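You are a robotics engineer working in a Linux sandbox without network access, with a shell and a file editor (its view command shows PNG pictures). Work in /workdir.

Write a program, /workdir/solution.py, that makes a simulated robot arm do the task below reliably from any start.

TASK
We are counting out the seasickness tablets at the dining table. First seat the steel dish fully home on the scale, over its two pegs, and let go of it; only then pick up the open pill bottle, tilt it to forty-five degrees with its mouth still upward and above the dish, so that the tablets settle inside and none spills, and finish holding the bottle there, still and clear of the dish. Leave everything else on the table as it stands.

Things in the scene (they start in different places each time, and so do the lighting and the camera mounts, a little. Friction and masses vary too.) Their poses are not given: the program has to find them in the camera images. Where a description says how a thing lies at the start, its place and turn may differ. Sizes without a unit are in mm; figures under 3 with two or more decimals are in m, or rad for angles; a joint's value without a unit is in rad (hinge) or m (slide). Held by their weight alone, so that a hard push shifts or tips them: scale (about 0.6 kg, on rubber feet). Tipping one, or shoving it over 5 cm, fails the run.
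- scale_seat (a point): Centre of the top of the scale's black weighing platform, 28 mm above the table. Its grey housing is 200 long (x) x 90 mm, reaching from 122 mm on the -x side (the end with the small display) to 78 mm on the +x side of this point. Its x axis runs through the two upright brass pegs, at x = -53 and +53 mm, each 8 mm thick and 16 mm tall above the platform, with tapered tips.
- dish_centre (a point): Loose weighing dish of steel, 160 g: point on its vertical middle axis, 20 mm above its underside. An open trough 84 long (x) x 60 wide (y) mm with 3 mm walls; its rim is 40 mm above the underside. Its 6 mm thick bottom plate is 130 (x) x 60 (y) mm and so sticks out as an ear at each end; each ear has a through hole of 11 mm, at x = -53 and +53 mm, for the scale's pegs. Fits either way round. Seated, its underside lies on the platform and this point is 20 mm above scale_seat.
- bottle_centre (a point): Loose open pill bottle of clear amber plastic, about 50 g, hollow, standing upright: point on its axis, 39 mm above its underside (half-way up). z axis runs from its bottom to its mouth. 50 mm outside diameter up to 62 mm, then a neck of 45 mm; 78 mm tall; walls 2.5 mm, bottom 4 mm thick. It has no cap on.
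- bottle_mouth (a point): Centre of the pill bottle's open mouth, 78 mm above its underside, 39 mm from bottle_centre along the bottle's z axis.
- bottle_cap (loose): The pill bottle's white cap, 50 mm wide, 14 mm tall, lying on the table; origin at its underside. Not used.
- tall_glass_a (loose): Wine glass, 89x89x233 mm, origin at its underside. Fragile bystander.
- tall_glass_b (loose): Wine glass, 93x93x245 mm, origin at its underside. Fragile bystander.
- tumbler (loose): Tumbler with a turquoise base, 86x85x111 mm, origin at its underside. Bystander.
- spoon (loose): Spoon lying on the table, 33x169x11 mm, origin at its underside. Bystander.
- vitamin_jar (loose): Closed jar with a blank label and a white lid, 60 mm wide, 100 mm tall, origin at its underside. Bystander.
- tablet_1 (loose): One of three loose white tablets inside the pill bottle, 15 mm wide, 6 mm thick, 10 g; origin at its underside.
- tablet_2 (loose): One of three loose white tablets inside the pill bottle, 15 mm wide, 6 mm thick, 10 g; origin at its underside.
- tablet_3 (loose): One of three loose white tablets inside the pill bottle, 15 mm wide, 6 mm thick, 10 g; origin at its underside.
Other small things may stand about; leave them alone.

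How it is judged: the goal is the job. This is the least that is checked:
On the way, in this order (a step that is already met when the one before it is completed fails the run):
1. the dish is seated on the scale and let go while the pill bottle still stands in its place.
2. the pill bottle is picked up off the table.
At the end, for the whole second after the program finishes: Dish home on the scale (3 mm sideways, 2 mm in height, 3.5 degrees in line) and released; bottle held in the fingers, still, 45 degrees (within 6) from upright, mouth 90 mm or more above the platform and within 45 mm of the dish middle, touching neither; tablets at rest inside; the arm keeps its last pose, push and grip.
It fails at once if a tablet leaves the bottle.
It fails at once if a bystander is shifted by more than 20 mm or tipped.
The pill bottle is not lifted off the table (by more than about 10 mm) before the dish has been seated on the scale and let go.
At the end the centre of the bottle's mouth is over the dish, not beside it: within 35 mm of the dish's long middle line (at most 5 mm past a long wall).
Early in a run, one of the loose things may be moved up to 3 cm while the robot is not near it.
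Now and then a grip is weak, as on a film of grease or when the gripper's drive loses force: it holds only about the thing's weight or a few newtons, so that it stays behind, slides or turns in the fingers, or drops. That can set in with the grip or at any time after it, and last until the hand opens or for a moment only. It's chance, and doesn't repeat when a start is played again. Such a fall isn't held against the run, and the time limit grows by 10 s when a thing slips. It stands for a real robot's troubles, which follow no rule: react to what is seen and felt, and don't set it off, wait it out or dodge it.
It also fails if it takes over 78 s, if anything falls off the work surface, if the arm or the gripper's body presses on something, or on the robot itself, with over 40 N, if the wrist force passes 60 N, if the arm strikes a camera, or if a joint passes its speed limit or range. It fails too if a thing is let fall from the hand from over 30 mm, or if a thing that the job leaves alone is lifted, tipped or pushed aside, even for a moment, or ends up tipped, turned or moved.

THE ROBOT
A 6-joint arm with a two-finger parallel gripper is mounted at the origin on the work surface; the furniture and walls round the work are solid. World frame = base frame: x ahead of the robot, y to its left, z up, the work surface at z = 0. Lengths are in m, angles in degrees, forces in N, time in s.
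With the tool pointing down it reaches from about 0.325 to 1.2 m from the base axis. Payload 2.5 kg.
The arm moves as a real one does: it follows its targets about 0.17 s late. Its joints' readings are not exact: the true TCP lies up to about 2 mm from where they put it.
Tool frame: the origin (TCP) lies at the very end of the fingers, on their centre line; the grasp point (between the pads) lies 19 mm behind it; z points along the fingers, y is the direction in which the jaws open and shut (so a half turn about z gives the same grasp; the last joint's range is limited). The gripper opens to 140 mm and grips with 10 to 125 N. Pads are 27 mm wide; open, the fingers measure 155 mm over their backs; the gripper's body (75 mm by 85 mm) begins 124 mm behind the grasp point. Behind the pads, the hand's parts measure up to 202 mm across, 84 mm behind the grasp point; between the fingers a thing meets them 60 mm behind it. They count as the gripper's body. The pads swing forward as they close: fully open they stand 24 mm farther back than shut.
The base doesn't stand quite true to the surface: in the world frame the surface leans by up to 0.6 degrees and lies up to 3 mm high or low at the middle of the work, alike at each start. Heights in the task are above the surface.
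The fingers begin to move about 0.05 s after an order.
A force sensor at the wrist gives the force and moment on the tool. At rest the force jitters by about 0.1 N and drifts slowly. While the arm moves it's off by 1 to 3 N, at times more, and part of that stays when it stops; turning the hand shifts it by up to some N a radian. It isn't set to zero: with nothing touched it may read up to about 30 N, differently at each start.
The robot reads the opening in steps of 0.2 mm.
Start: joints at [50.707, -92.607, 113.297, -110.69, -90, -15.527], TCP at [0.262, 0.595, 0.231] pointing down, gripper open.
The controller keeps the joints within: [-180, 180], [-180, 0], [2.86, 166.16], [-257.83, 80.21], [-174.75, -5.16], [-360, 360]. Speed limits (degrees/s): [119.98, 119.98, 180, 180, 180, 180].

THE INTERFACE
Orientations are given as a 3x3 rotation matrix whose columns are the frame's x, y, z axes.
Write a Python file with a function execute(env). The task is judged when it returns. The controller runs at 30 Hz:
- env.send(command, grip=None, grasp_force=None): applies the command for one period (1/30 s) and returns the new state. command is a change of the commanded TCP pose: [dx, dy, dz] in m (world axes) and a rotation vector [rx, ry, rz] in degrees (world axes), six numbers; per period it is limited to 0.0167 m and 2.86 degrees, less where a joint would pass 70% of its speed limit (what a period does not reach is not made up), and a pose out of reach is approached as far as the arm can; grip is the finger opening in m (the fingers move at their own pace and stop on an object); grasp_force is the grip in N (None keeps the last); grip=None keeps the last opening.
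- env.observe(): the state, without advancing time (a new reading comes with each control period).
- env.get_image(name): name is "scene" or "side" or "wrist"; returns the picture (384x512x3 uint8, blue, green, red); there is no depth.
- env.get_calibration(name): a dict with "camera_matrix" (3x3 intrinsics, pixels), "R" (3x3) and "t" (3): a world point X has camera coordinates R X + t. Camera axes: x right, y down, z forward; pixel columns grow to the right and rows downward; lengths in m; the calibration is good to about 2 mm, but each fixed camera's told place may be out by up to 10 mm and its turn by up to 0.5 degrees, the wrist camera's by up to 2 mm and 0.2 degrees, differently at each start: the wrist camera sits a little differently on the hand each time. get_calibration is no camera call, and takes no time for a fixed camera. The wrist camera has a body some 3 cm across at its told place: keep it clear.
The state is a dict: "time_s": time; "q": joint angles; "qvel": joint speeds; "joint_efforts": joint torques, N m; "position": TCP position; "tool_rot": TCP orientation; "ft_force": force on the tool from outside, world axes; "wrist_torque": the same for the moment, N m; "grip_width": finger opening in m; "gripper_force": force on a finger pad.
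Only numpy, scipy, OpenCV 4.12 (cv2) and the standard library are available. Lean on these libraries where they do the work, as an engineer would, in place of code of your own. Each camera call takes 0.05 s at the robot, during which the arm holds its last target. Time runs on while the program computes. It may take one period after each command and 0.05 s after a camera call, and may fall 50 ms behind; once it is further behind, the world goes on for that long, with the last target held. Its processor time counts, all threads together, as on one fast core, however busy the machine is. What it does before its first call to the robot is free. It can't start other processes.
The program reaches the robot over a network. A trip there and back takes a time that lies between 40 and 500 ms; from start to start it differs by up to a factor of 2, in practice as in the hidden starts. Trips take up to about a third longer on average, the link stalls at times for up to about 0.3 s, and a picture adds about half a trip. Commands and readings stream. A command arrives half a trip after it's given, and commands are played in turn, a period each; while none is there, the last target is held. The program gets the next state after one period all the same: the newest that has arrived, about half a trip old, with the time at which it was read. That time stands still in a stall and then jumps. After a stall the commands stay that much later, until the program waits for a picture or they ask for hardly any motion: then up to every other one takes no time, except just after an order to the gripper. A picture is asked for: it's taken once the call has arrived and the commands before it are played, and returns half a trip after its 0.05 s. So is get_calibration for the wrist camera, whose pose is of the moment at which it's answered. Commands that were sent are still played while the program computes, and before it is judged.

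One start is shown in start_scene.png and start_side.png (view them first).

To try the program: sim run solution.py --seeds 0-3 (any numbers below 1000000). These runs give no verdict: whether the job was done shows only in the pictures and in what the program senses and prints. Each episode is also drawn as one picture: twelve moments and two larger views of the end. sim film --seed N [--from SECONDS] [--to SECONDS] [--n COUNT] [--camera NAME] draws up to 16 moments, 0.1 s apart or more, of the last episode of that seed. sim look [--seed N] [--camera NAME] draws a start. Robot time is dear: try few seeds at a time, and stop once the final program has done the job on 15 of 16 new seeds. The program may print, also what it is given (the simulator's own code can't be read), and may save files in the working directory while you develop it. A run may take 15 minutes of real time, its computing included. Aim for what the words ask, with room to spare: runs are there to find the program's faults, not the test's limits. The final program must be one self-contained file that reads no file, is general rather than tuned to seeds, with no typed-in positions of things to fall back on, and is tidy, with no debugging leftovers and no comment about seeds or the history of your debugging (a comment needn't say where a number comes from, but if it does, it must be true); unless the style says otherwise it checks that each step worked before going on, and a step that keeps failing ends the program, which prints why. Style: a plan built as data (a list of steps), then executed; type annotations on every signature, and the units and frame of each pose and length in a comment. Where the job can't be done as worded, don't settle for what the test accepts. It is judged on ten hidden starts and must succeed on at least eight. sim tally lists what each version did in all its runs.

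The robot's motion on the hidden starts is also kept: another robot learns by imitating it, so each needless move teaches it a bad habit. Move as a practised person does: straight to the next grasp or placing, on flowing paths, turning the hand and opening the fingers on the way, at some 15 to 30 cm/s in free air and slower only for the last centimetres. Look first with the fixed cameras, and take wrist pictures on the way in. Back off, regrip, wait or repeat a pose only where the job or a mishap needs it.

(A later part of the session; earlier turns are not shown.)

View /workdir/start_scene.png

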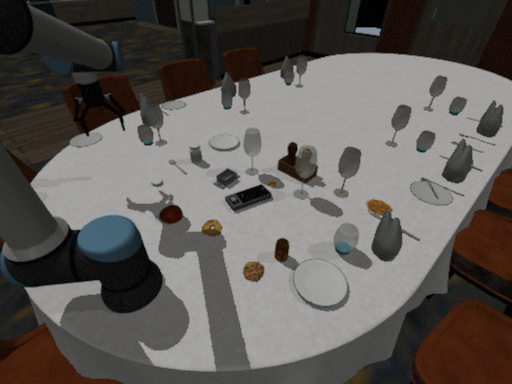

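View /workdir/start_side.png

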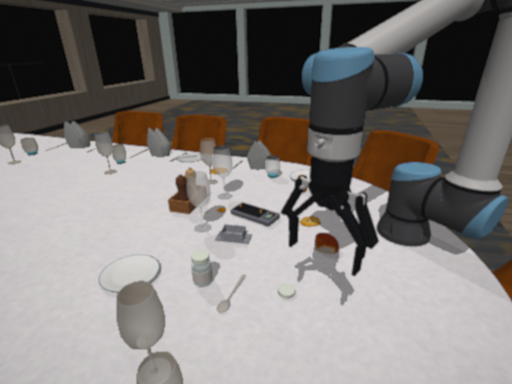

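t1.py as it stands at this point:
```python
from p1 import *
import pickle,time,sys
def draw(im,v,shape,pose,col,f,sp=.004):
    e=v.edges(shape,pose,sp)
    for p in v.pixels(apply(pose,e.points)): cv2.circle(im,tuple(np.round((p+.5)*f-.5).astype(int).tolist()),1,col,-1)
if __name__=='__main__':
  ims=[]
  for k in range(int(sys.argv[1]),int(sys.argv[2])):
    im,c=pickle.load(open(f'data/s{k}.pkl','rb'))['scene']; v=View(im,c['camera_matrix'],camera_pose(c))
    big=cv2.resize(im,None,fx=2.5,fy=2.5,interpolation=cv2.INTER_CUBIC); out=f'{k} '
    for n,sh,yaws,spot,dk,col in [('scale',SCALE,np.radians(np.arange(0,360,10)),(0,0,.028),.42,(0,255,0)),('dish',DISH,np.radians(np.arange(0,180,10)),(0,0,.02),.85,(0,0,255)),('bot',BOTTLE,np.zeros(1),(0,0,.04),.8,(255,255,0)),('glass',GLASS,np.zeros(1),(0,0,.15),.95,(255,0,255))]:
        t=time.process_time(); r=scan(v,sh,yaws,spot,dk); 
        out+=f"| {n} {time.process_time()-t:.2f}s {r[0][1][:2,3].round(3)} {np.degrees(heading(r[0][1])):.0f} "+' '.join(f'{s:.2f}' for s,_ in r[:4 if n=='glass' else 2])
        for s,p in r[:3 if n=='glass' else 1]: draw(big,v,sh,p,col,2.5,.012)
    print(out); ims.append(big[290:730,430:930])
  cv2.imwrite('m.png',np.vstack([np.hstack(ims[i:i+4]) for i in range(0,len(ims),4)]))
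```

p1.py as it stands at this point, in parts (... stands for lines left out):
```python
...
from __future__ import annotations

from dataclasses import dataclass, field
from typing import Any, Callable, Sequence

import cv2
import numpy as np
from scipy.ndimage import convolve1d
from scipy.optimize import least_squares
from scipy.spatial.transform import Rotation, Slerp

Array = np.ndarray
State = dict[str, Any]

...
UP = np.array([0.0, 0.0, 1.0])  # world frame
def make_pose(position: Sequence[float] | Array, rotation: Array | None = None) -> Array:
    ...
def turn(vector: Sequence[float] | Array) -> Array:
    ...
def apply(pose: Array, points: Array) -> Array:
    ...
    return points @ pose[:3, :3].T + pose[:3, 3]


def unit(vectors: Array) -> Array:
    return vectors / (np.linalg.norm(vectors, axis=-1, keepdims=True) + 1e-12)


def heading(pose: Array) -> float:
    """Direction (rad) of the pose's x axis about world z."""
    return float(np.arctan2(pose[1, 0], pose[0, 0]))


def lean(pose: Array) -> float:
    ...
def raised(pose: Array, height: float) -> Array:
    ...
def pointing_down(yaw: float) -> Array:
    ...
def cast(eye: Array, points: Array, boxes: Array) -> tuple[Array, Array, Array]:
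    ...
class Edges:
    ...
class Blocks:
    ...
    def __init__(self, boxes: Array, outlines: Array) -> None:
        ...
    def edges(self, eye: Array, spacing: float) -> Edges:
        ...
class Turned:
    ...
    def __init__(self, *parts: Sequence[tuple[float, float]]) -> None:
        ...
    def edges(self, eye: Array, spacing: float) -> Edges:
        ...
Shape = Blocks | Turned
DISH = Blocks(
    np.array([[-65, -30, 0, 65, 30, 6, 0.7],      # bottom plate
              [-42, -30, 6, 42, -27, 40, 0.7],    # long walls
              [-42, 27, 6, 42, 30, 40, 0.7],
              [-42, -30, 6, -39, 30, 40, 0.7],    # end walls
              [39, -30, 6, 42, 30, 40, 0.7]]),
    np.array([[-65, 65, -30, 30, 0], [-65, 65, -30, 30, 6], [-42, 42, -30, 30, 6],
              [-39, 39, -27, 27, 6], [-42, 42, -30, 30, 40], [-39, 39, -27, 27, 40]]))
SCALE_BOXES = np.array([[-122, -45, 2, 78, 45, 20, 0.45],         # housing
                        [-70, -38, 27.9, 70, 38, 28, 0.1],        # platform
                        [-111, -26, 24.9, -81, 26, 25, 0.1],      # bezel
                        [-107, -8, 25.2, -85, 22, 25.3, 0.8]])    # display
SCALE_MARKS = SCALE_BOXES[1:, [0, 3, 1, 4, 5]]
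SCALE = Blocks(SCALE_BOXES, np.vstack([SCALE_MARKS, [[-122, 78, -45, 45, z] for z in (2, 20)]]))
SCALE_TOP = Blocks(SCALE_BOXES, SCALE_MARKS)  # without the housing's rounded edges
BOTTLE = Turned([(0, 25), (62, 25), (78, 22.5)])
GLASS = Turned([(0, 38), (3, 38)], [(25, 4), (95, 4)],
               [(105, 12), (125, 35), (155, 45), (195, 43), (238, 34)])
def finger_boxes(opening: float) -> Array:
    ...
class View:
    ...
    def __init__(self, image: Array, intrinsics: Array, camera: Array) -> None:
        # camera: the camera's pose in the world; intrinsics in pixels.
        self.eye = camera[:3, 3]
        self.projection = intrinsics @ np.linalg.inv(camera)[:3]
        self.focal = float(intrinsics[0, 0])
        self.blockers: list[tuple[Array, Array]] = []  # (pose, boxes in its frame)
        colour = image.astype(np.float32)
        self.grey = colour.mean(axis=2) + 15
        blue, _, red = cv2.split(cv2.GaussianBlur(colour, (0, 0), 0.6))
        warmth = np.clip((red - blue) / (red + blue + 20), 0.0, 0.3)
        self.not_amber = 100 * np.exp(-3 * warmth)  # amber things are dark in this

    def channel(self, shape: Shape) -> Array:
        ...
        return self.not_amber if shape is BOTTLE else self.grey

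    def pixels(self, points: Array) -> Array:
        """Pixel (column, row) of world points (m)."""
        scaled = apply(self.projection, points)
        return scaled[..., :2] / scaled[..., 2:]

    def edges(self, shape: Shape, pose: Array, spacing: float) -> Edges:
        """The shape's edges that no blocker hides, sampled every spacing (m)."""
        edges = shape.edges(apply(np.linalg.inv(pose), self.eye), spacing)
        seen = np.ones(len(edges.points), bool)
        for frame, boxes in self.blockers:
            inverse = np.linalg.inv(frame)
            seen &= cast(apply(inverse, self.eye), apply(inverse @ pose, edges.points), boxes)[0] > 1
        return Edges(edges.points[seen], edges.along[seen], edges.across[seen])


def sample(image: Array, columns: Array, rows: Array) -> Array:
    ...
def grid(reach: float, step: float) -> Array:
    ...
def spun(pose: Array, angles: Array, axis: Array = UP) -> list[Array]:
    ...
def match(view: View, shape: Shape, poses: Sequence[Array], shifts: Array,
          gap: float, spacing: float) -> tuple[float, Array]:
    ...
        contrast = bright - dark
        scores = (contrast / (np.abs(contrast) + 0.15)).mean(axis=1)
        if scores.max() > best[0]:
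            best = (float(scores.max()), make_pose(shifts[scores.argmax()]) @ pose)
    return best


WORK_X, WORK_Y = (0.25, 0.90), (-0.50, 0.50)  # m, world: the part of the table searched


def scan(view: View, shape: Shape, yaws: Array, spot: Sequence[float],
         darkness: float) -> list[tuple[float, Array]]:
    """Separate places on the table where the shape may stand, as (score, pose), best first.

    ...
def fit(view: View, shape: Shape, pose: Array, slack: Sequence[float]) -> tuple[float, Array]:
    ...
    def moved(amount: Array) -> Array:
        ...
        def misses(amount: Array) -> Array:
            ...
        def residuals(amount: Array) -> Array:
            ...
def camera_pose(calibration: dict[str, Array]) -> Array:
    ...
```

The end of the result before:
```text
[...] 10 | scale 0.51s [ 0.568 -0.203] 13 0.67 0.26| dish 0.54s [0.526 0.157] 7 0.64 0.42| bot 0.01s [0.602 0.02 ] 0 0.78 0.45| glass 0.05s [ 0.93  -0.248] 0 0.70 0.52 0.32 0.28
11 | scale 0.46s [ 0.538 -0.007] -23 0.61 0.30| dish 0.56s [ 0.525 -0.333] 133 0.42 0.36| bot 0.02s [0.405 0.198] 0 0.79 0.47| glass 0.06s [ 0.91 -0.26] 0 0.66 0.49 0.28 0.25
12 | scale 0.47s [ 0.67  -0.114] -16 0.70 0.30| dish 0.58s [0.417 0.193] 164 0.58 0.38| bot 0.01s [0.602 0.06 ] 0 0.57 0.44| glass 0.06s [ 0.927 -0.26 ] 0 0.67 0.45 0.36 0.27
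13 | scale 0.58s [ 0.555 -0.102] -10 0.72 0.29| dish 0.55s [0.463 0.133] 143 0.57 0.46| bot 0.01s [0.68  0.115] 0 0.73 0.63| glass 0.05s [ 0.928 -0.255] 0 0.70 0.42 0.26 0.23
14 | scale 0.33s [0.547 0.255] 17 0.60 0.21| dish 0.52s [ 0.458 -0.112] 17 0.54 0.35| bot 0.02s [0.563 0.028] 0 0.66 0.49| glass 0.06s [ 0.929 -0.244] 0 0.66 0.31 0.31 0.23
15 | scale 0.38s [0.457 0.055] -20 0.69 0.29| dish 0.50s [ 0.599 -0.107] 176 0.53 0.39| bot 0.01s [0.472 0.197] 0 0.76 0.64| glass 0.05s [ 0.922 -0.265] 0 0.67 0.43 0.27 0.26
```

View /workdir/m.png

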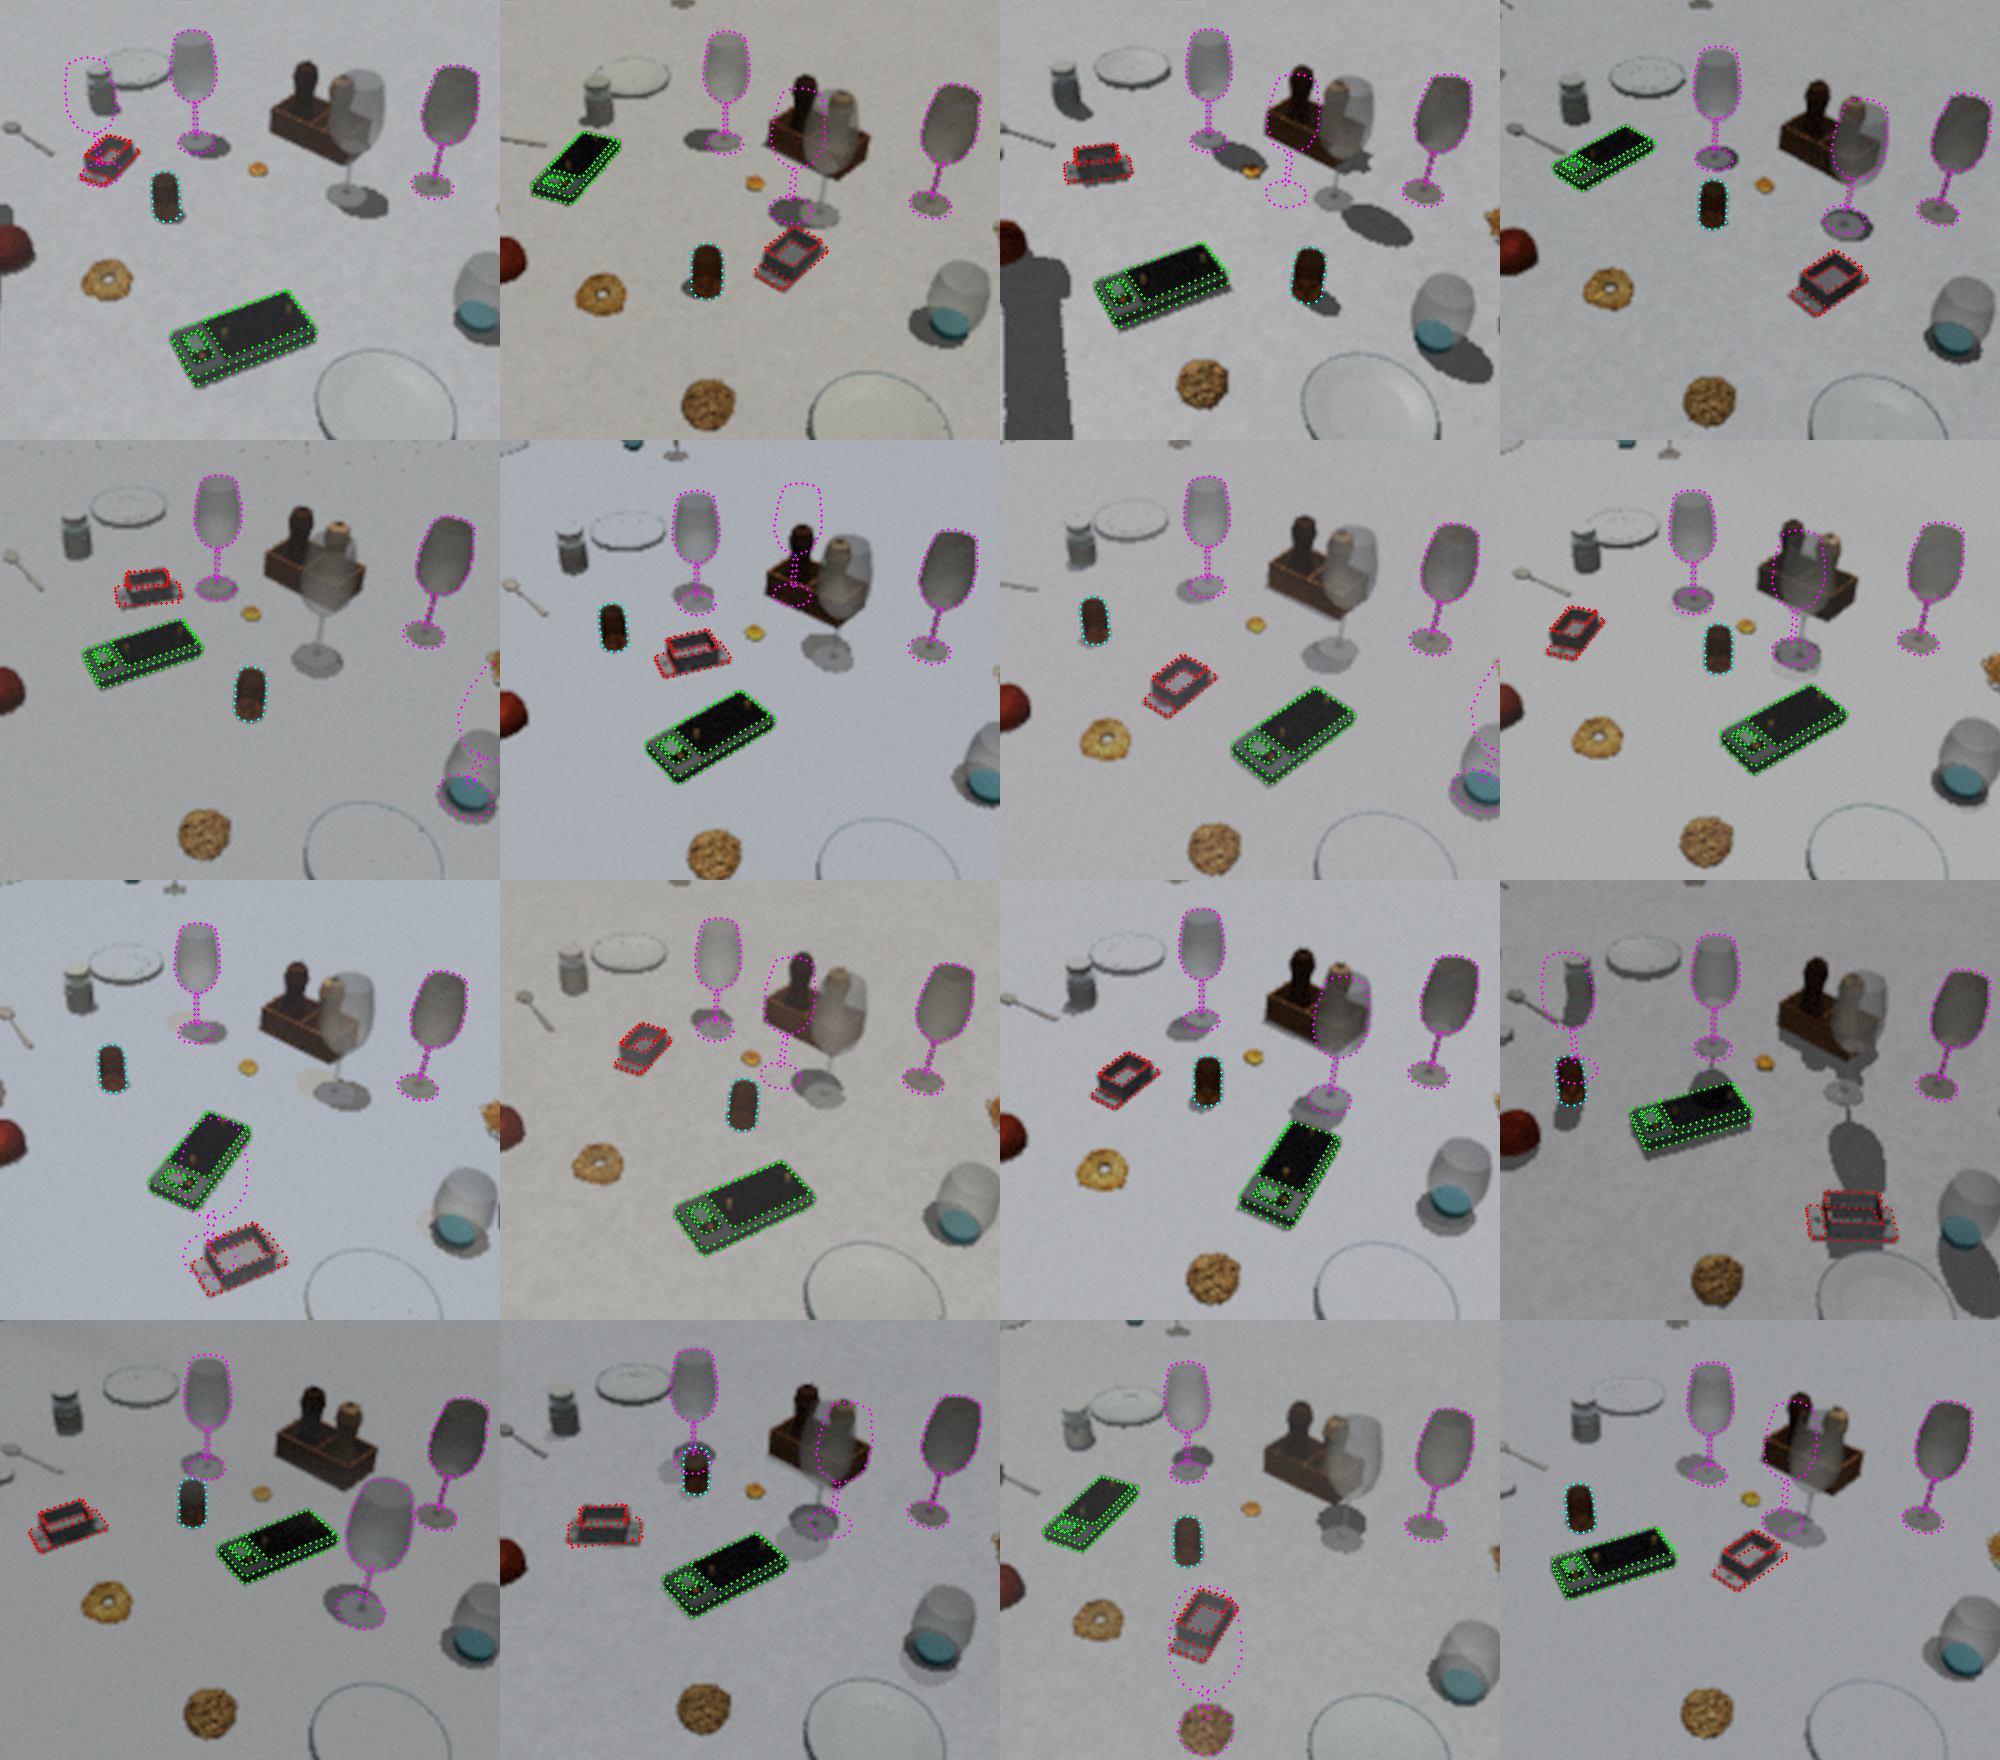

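```bash
cd /workdir; cat > t2.py <<'E'
from t1 import *
ims=[]
for k in range(16):
    d=pickle.load(open(f'data/s{k}.pkl','rb'))
    im,c=d['scene']; v=View(im,c['camera_matrix'],camera_pose(c))
    r=scan(v,BOTTLE,np.zeros(1),(0,0,.04),.8); o=''
    for s,p in r[:3]:
        u=v.pixels(p[:3,3]+[0,0,.03]).round().astype(int); o+=f'{s:.2f} {p[:2,3].round(2)} {im[u[1]-2:u[1]+3,u[0]-2:u[0]+3].mean((0,1)).round()} | '
    print(k,o,np.median(v.grey[150:280,150:350])-15)
    im,c=d['side']; v=View(im,c['camera_matrix'],camera_pose(c))
    big=cv2.resize(im,None,fx=3,fy=3,interpolation=cv2.INTER_CUBIC)
    r=scan(v,GLASS,np.zeros(1),(0,0,.15),.95); print('    ',[(round(s,2),p[:2,3].round(2).tolist()) for s,p in r[:4]])
    for s,p in r[:3]: draw(big,v,GLASS,p,(255,0,255),3,.012)
    ims.append(big[370:770,450:900])
cv2.imwrite('m.png',np.vstack([np.hstack(ims[i:i+4]) for i in range(0,len(ims),4)]))
E
python3 t2.py
```

View /workdir/m.png

```text
0 0.65 [0.54 0.07] [43. 49. 60.] | 0.56 [0.28 0.17] [38. 42. 75.] | 0.39 [ 0.33 -0.03] [ 70. 114. 142.] |  174.0
     [(0.37, [0.35, 0.04]), (0.32, [0.28, 0.16]), (0.31, [0.88, 0.08]), (0.23, [0.29, -0.02])]
1 0.80 [ 0.48 -0.1 ] [11. 24. 46.] | 0.50 [0.9  0.05] [15. 26. 44.] | 0.43 [ 0.31 -0.26] [ 46.  81. 109.] |  163.33333
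     [(0.32, [0.34, 0.02]), (0.3, [0.38, 0.23]), (0.3, [0.79, 0.21]), (0.28, [0.27, 0.13])]
2 0.80 [ 0.56 -0.24] [ 9. 21. 41.] | 0.45 [0.27 0.17] [ 7. 14. 43.] | 0.44 [ 0.29 -0.27] [ 49.  79. 105.] |  171.33333
     [(0.32, [0.92, 0.06]), (0.28, [0.3, 0.16]), (0.26, [0.4, 0.25]), (0.25, [0.34, 0.07])]
3 0.75 [0.6  0.02] [ 8. 19. 35.] | 0.46 [0.9  0.01] [17. 27. 42.] | 0.43 [ 0.3  -0.26] [ 45.  77. 101.] |  159.33333
     [(0.39, [0.36, 0.01]), (0.3, [0.28, 0.14]), (0.29, [0.95, -0.47]), (0.27, [0.8, 0.19])]
4 0.72 [ 0.54 -0.14] [36. 44. 60.] | 0.49 [ 0.3  -0.26] [ 65.  99. 124.] | 0.41 [0.27 0.16] [34. 39. 79.] |  160.0
     [(0.27, [0.28, 0.15]), (0.26, [0.9, 0.06]), (0.23, [0.77, 0.25]), (0.22, [0.35, 0.06])]
5 0.73 [0.55 0.2 ] [ 9. 20. 38.] | 0.43 [0.9  0.02] [18. 32. 51.] | 0.43 [ 0.29 -0.27] [ 60. 100. 130.] |  172.66667
     [(0.31, [0.78, 0.22]), (0.3, [0.91, 0.04]), (0.3, [0.4, 0.19]), (0.26, [0.33, 0.01])]
6 0.72 [0.52 0.24] [31. 39. 56.] | 0.49 [ 0.31 -0.26] [ 70. 105. 131.] | 0.42 [0.28 0.17] [24. 33. 91.] |  170.66667
     [(0.34, [0.35, 0.02]), (0.29, [0.28, 0.14]), (0.28, [0.41, 0.22]), (0.23, [0.26, -0.01])]
7 0.66 [ 0.62 -0.01] [31. 37. 50.] | 0.46 [ 0.3  -0.26] [ 62.  94. 120.] | 0.41 [ 0.92 -0.08] [33. 40. 50.] |  171.66667
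     [(0.29, [0.91, 0.06]), (0.29, [0.36, 0.02]), (0.27, [0.43, 0.19]), (0.27, [0.94, -0.42])]
8 0.64 [0.54 0.17] [42. 48. 65.] | 0.44 [0.28 0.15] [ 39.  46. 105.] | 0.34 [ 0.95 -0.44] [ 53.  94. 131.] |  177.66667
     [(0.26, [0.4, 0.16]), (0.22, [0.79, 0.22]), (0.21, [0.25, -0.04]), (0.2, [0.28, 0.11])]
9 0.68 [ 0.61 -0.07] [44. 52. 68.] | 0.43 [0.27 0.18] [ 47.  56. 112.] | 0.38 [0.91 0.08] [49. 59. 77.] |  168.0
     [(0.29, [0.41, 0.19]), (0.25, [0.8, 0.2]), (0.24, [0.28, 0.15]), (0.2, [0.92, -0.4])]
10 0.78 [0.6  0.02] [ 8. 19. 35.] | 0.45 [0.89 0.07] [15. 25. 39.] | 0.43 [ 0.3  -0.25] [ 54.  92. 118.] |  176.66667
     [(0.29, [0.35, 0.05]), (0.24, [0.29, 0.16]), (0.24, [0.4, 0.25]), (0.21, [0.9, -0.37])]
11 0.79 [0.4 0.2] [ 9. 21. 41.] | 0.47 [ 0.3  -0.27] [41. 68. 91.] | 0.45 [0.26 0.15] [ 7. 13. 47.] |  143.0
     [(0.29, [0.3, 0.12]), (0.24, [0.3, -0.07]), (0.23, [0.92, 0.04]), (0.22, [0.44, 0.19])]
12 0.57 [0.6  0.06] [31. 35. 42.] | 0.44 [ 0.3  -0.28] [44. 73. 95.] | 0.41 [ 0.33 -0.04] [ 52. 102. 126.] |  145.0
     [(0.32, [0.41, 0.21]), (0.28, [0.8, 0.2]), (0.28, [0.95, -0.43]), (0.27, [0.34, 0.05])]
13 0.73 [0.68 0.12] [11. 20. 36.] | 0.63 [0.89 0.06] [13. 22. 35.] | 0.44 [ 0.3  -0.26] [41. 71. 93.] |  152.66667
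     [(0.31, [0.9, 0.04]), (0.3, [0.76, 0.21]), (0.26, [0.26, -0.02]), (0.24, [0.92, -0.43])]
14 0.66 [0.56 0.03] [47. 55. 72.] | 0.49 [0.27 0.18] [ 43.  51. 107.] | 0.45 [ 0.3  -0.25] [ 71.  99. 122.] |  160.33333
     [(0.34, [0.41, 0.18]), (0.31, [0.83, 0.25]), (0.29, [0.34, -0.0]), (0.29, [0.92, 0.06])]
15 0.76 [0.47 0.2 ] [ 9. 20. 37.] | 0.64 [0.89 0.06] [13. 22. 35.] | 0.46 [ 0.92 -0.09] [16. 26. 41.] |  156.33333
     [(0.29, [0.79, 0.21]), (0.28, [0.31, 0.07]), (0.28, [0.9, 0.05]), (0.26, [0.93, -0.41])]
```

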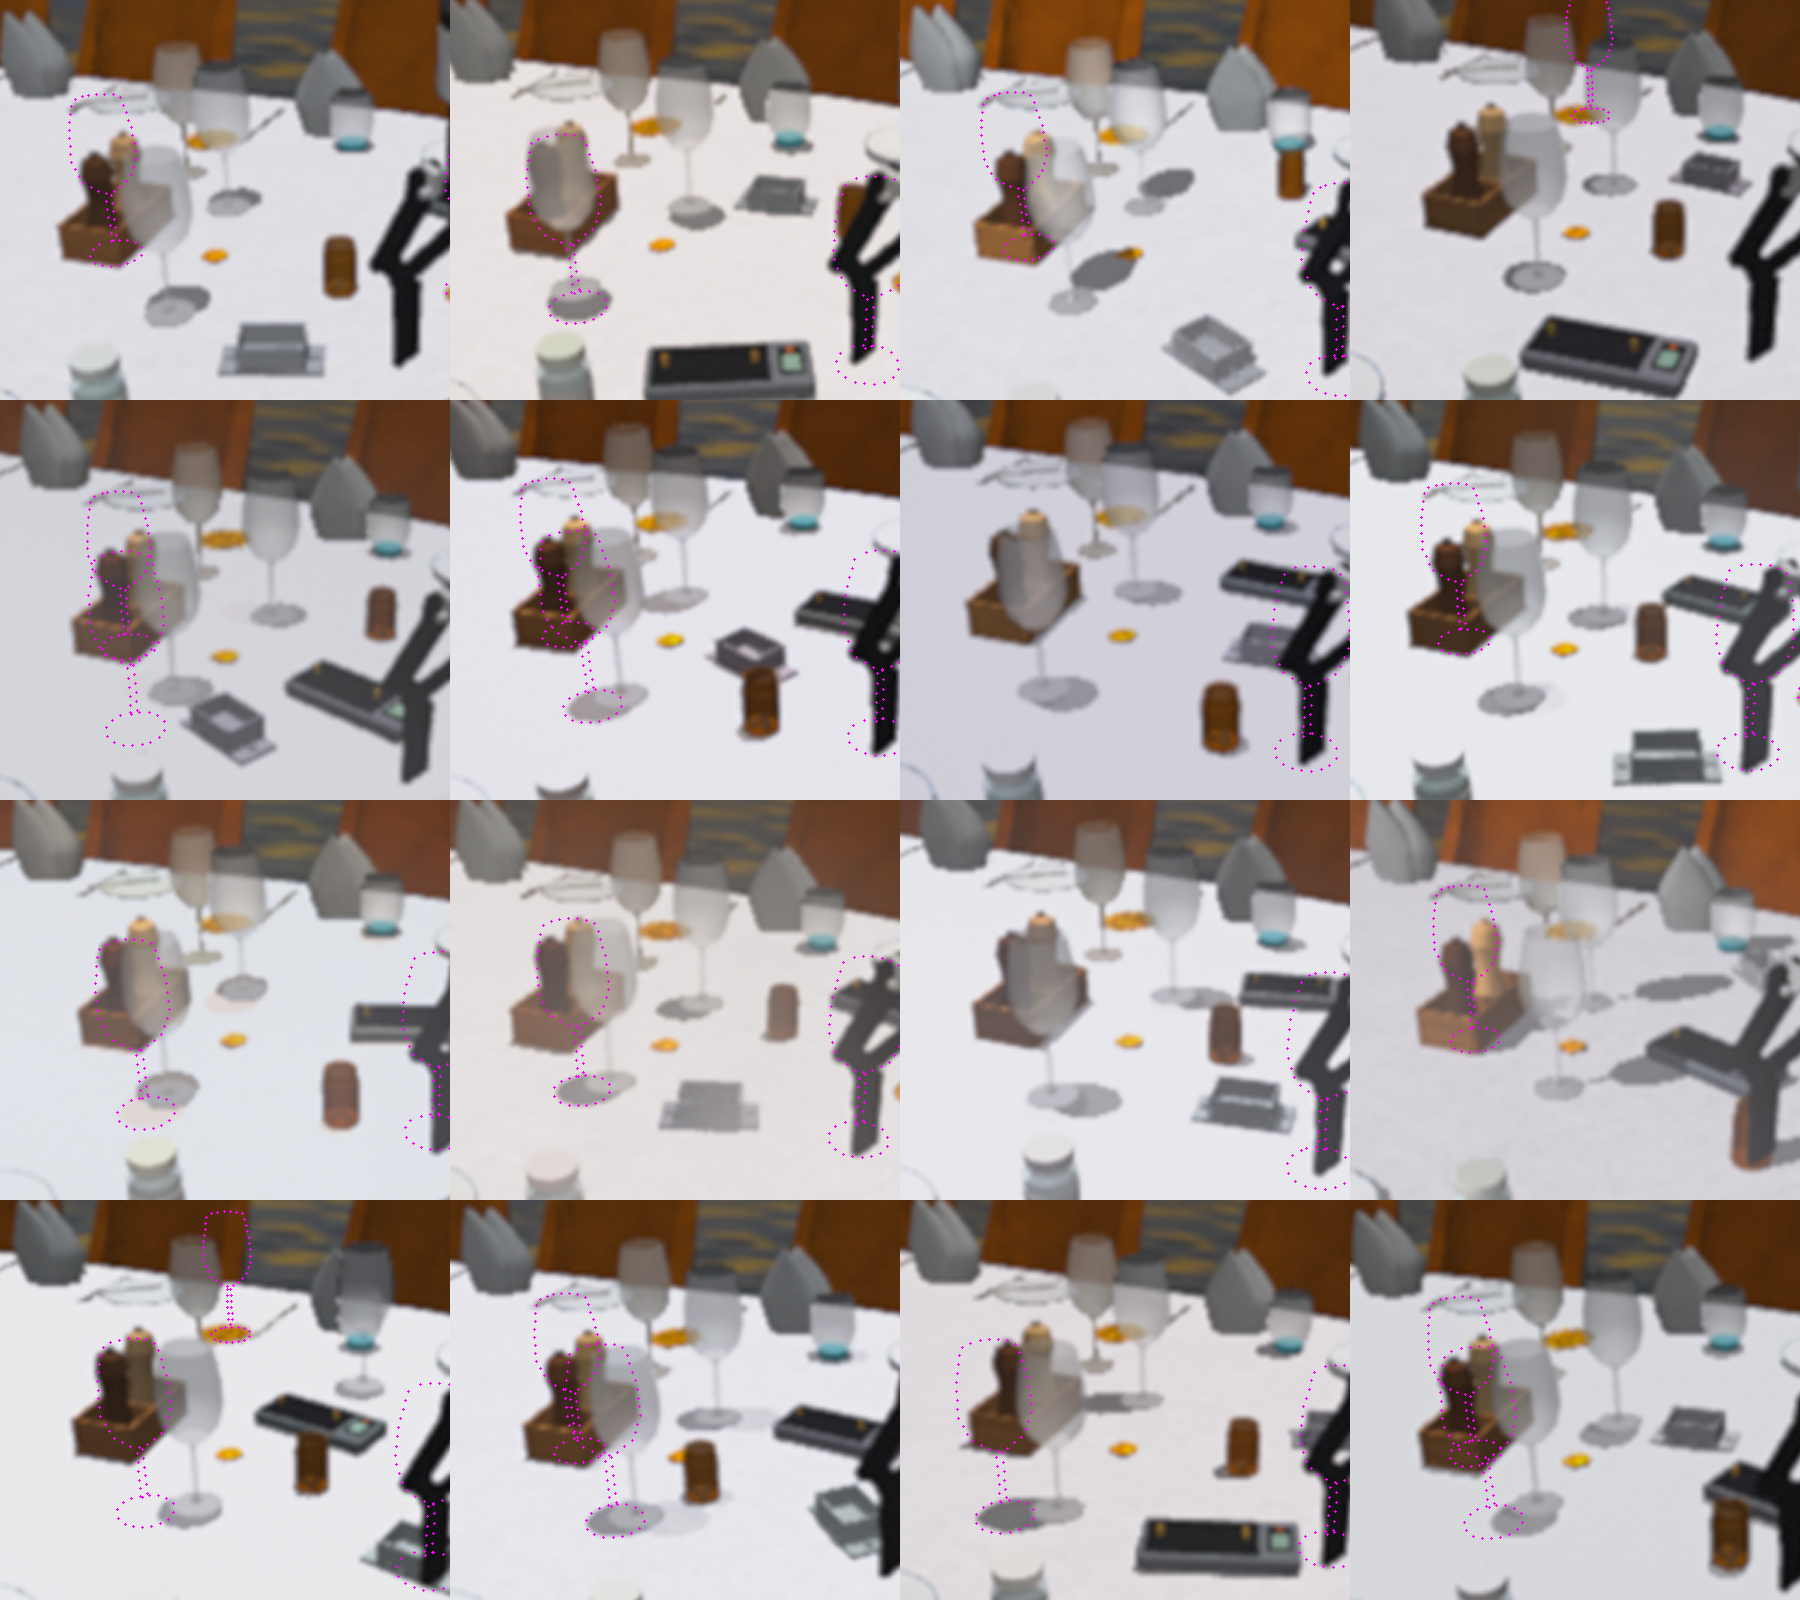

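```bash
cd /workdir; python3 - <<'E'
s=open('p1.py').read()
a=s.index('WORK_X, WORK_Y'); b=s.index('def fit(')
s=s[:a]+'''WORK_X, WORK_Y = (0.30, 0.80), (-0.45, 0.45)  # m, world: the part of the table searched


def scan(view: View, shape: Shape, yaws: Array, height: float,
         darkness: float) -> list[tuple[float, Array]]:
    """Separate places on the table where the shape may stand, as (score, pose), best first.

    Only places are tried that, at height (m), look darker than darkness times the cloth.
    """
    tile = grid(0.05, 0.005)
    centres = np.array([[x, y, 0.0] for x in np.arange(WORK_X[0] + 0.05, WORK_X[1], 0.1)
                        for y in np.arange(WORK_Y[0] + 0.05, WORK_Y[1], 0.1)])
    shades = view.read(view.channel(shape), centres[:, None] + tile + height * UP)
    rough = [match(view, shape, spun(make_pose(centre), yaws), tile[dark], 0.005, 0.014)
             for centre, dark in zip(centres, shades < darkness * np.median(shades)) if dark.any()]
    nudges = np.radians([-6, -3, 0, 3, 6]) if len(yaws) > 1 else yaws
    found: list[tuple[float, Array]] = []
    for _, pose in sorted(rough, key=lambda item: -item[0])[:6]:
        if all(distance(pose, other) > 0.06 for _, other in found):
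            found.append(match(view, shape, spun(pose, nudges), grid(0.008, 0.002), 0.004, 0.007))
    return sorted(found, key=lambda item: -item[0])


def is_amber(view: View, pose: Array) -> bool:
    """Whether a bottle at this pose would be dark amber, rather than red or golden."""
    points = apply(pose, grid(0.01, 0.005) + 0.04 * UP)
    blue, green, red = view.read(view.colour, points[None])[0].mean(axis=0)
    return bool(green - blue > 0.21 * (red - blue) and green < 0.36 * np.percentile(view.grey, 80))


def find_glasses(views: Sequence[View]) -> list[Array]:
    """Where wine glasses stand (m, world): their stems are thin dark uprights in every view."""
    step, margin = 0.004, 0.08  # m
    xs = np.arange(WORK_X[0], WORK_X[1] + margin, step)
    ys = np.arange(WORK_Y[0], WORK_Y[1], step)
    feet = np.stack([*np.meshgrid(xs, ys, indexing="ij"), np.zeros((len(xs), len(ys)))], axis=-1)
    scores = []
    for view in views:
        shade = np.log(cv2.GaussianBlur(view.grey, (1, 3), 0))
        ridge = np.minimum(np.roll(shade, 2, axis=1), np.roll(shade, -2, axis=1)) - shade
        ridge = np.clip(ridge / 0.05, -0.5, 1.0)
        scores.append(np.mean([view.read(ridge, feet + z * UP)
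                               for z in np.linspace(0.02, 0.09, 10)], axis=0))
    both = np.prod([maximum_filter(score, 5).clip(0) for score in scores], axis=0)
    both = cv2.GaussianBlur(both, (0, 0), 2.0)
    peaks = (both == maximum_filter(both, 31)) & (both > STEM)
    return [(f, b) for f, b in zip(feet[peaks], both[peaks])]
STEM=0.08

'''+s[b:]
s=s.replace("import convolve1d","import convolve1d, maximum_filter")
s=s.replace('''def heading(''','''def distance(first: Array, second: Array) -> float:
    """Level distance (m) between two poses."""
    return float(np.linalg.norm(first[:2, 3] - second[:2, 3]))


def heading(''')
s=s.replace('''        colour = image.astype(np.float32)
        self.grey = colour.mean(axis=2) + 15
        blue, _, red = cv2.split(cv2.GaussianBlur(colour, (0, 0), 0.6))''','''        self.colour = image.astype(np.float32)
        self.grey = cv2.cvtColor(self.colour, cv2.COLOR_BGR2GRAY) + 15
        blue, _, red = cv2.split(cv2.GaussianBlur(self.colour, (0, 0), 0.6))''')
s=s.replace('''    def edges(self, shape: Shape''','''    def read(self, image: Array, points: Array) -> Array:
        """The image's values at a 2D array of world points (m)."""
        return sample(image, *np.moveaxis(self.pixels(points), -1, 0))

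    def edges(self, shape: Shape''')
s=s.replace("        self.focal = float(intrinsics[0, 0])\n","")
open('p1.py','w').write(s)
E
cat > t2.py <<'E'
from t1 import *
ims=[]
for k in range(16):
    d=pickle.load(open(f'data/s{k}.pkl','rb'))
    vs=[View(d[n][0],d[n][1]['camera_matrix'],camera_pose(d[n][1])) for n in('scene','side')]
    t=time.process_time();g=sorted(find_glasses(vs),key=lambda a:-a[1]); t=time.process_time()-t
    v=vs[0]
    print(k,round(t,2),[(p[:2].round(2).tolist(),round(float(s),2)) for p,s in g],[(round(s,2),is_amber(v,p)) for s,p in scan(v,BOTTLE,np.zeros(1),.04,.8)])
    big=cv2.resize(d['scene'][0],None,fx=2.5,fy=2.5,interpolation=cv2.INTER_CUBIC)
    for p,s in g[:2]: draw(big,v,GLASS,make_pose(p),(255,0,255),2.5,.012)
    ims.append(big[290:630,480:930])
cv2.imwrite('m.png',np.vstack([np.hstack(ims[i:i+4]) for i in range(0,len(ims),4)]))
E
OMP_NUM_THREADS=1 OPENBLAS_NUM_THREADS=1 python3 t2.py
```

View /workdir/m.png

```text
0 0.04 [([0.74, 0.18], 0.45), ([0.8, -0.15], 0.3), ([0.54, 0.08], 0.09)] [(0.65, True), (0.39, False), (0.34, False)]
1 0.04 [([0.76, -0.13], 0.62), ([0.66, 0.41], 0.3), ([0.45, -0.11], 0.19), ([0.5, 0.28], 0.08)] [(0.8, True), (0.43, False), (0.4, False), (0.36, False)]
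2 0.04 [([0.56, -0.23], 0.38), ([0.6, -0.41], 0.26), ([0.88, -0.41], 0.1)] [(0.8, True), (0.44, False), (0.2, False)]
3 0.04 [([0.74, 0.16], 0.65), ([0.76, -0.15], 0.52), ([0.58, 0.03], 0.3), ([0.37, -0.39], 0.17), ([0.42, 0.17], 0.14)] [(0.75, True), (0.43, False), (0.4, False)]
4 0.03 [([0.74, -0.13], 0.59), ([0.77, 0.15], 0.49), ([0.53, -0.13], 0.24), ([0.64, 0.41], 0.16), ([0.82, -0.45], 0.11)] [(0.72, True), (0.49, False), (0.22, False)]
5 0.04 [([0.75, 0.18], 0.58), ([0.78, -0.13], 0.54), ([0.53, 0.21], 0.29), ([0.44, -0.13], 0.17), ([0.88, -0.44], 0.14), ([0.4, -0.37], 0.13), ([0.64, -0.45], 0.12), ([0.67, 0.45], 0.1)] [(0.73, True), (0.43, False), (0.31, True), (0.29, True)]
6 0.04 [([0.79, -0.13], 0.48), ([0.79, 0.19], 0.41), ([0.5, 0.23], 0.32), ([0.88, -0.43], 0.23), ([0.67, 0.43], 0.18)] [(0.72, True), (0.49, False), (0.4, False)]
7 0.03 [([0.75, 0.17], 0.61), ([0.74, -0.11], 0.57), ([0.85, -0.45], 0.12), ([0.62, -0.45], 0.11), ([0.7, -0.01], 0.08)] [(0.66, True), (0.46, False), (0.4, False)]
8 0.04 [([0.77, 0.17], 0.26), ([0.51, 0.17], 0.23), ([0.8, -0.16], 0.21), ([0.66, 0.38], 0.15), ([0.56, -0.05], 0.09), ([0.4, -0.38], 0.09)] [(0.64, True), (0.33, False), (0.1, False)]
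9 0.03 [([0.58, -0.07], 0.09), ([0.78, 0.15], 0.09)] [(0.68, True), (0.38, False), (0.37, False), (0.36, False)]
10 0.03 [([0.76, -0.14], 0.66), ([0.79, 0.21], 0.24), ([0.63, 0.43], 0.15), ([0.63, -0.4], 0.12), ([0.7, -0.01], 0.1)] [(0.78, True), (0.43, False), (0.39, False)]
11 0.04 [([0.64, 0.45], 0.29), ([0.61, -0.43], 0.15), ([0.71, 0.13], 0.14)] [(0.79, True), (0.47, False), (0.34, True)]
12 0.03 [([0.74, 0.16], 0.53), ([0.64, -0.29], 0.44), ([0.59, 0.06], 0.16), ([0.87, -0.28], 0.12)] [(0.57, True), (0.44, False), (0.41, False)]
13 0.03 [([0.74, -0.13], 0.56), ([0.74, 0.18], 0.39), ([0.4, -0.37], 0.12)] [(0.73, True), (0.44, False), (0.28, False)]
14 0.04 [([0.55, 0.04], 0.3), ([0.4, -0.36], 0.12), ([0.4, 0.12], 0.1)] [(0.66, True), (0.45, False), (0.36, False)]
15 0.03 [([0.74, -0.13], 0.51), ([0.76, 0.14], 0.5), ([0.45, 0.2], 0.28), ([0.65, 0.43], 0.27), ([0.61, -0.45], 0.18), ([0.39, -0.38], 0.1)] [(0.76, True), (0.42, False), (0.32, True)]
```

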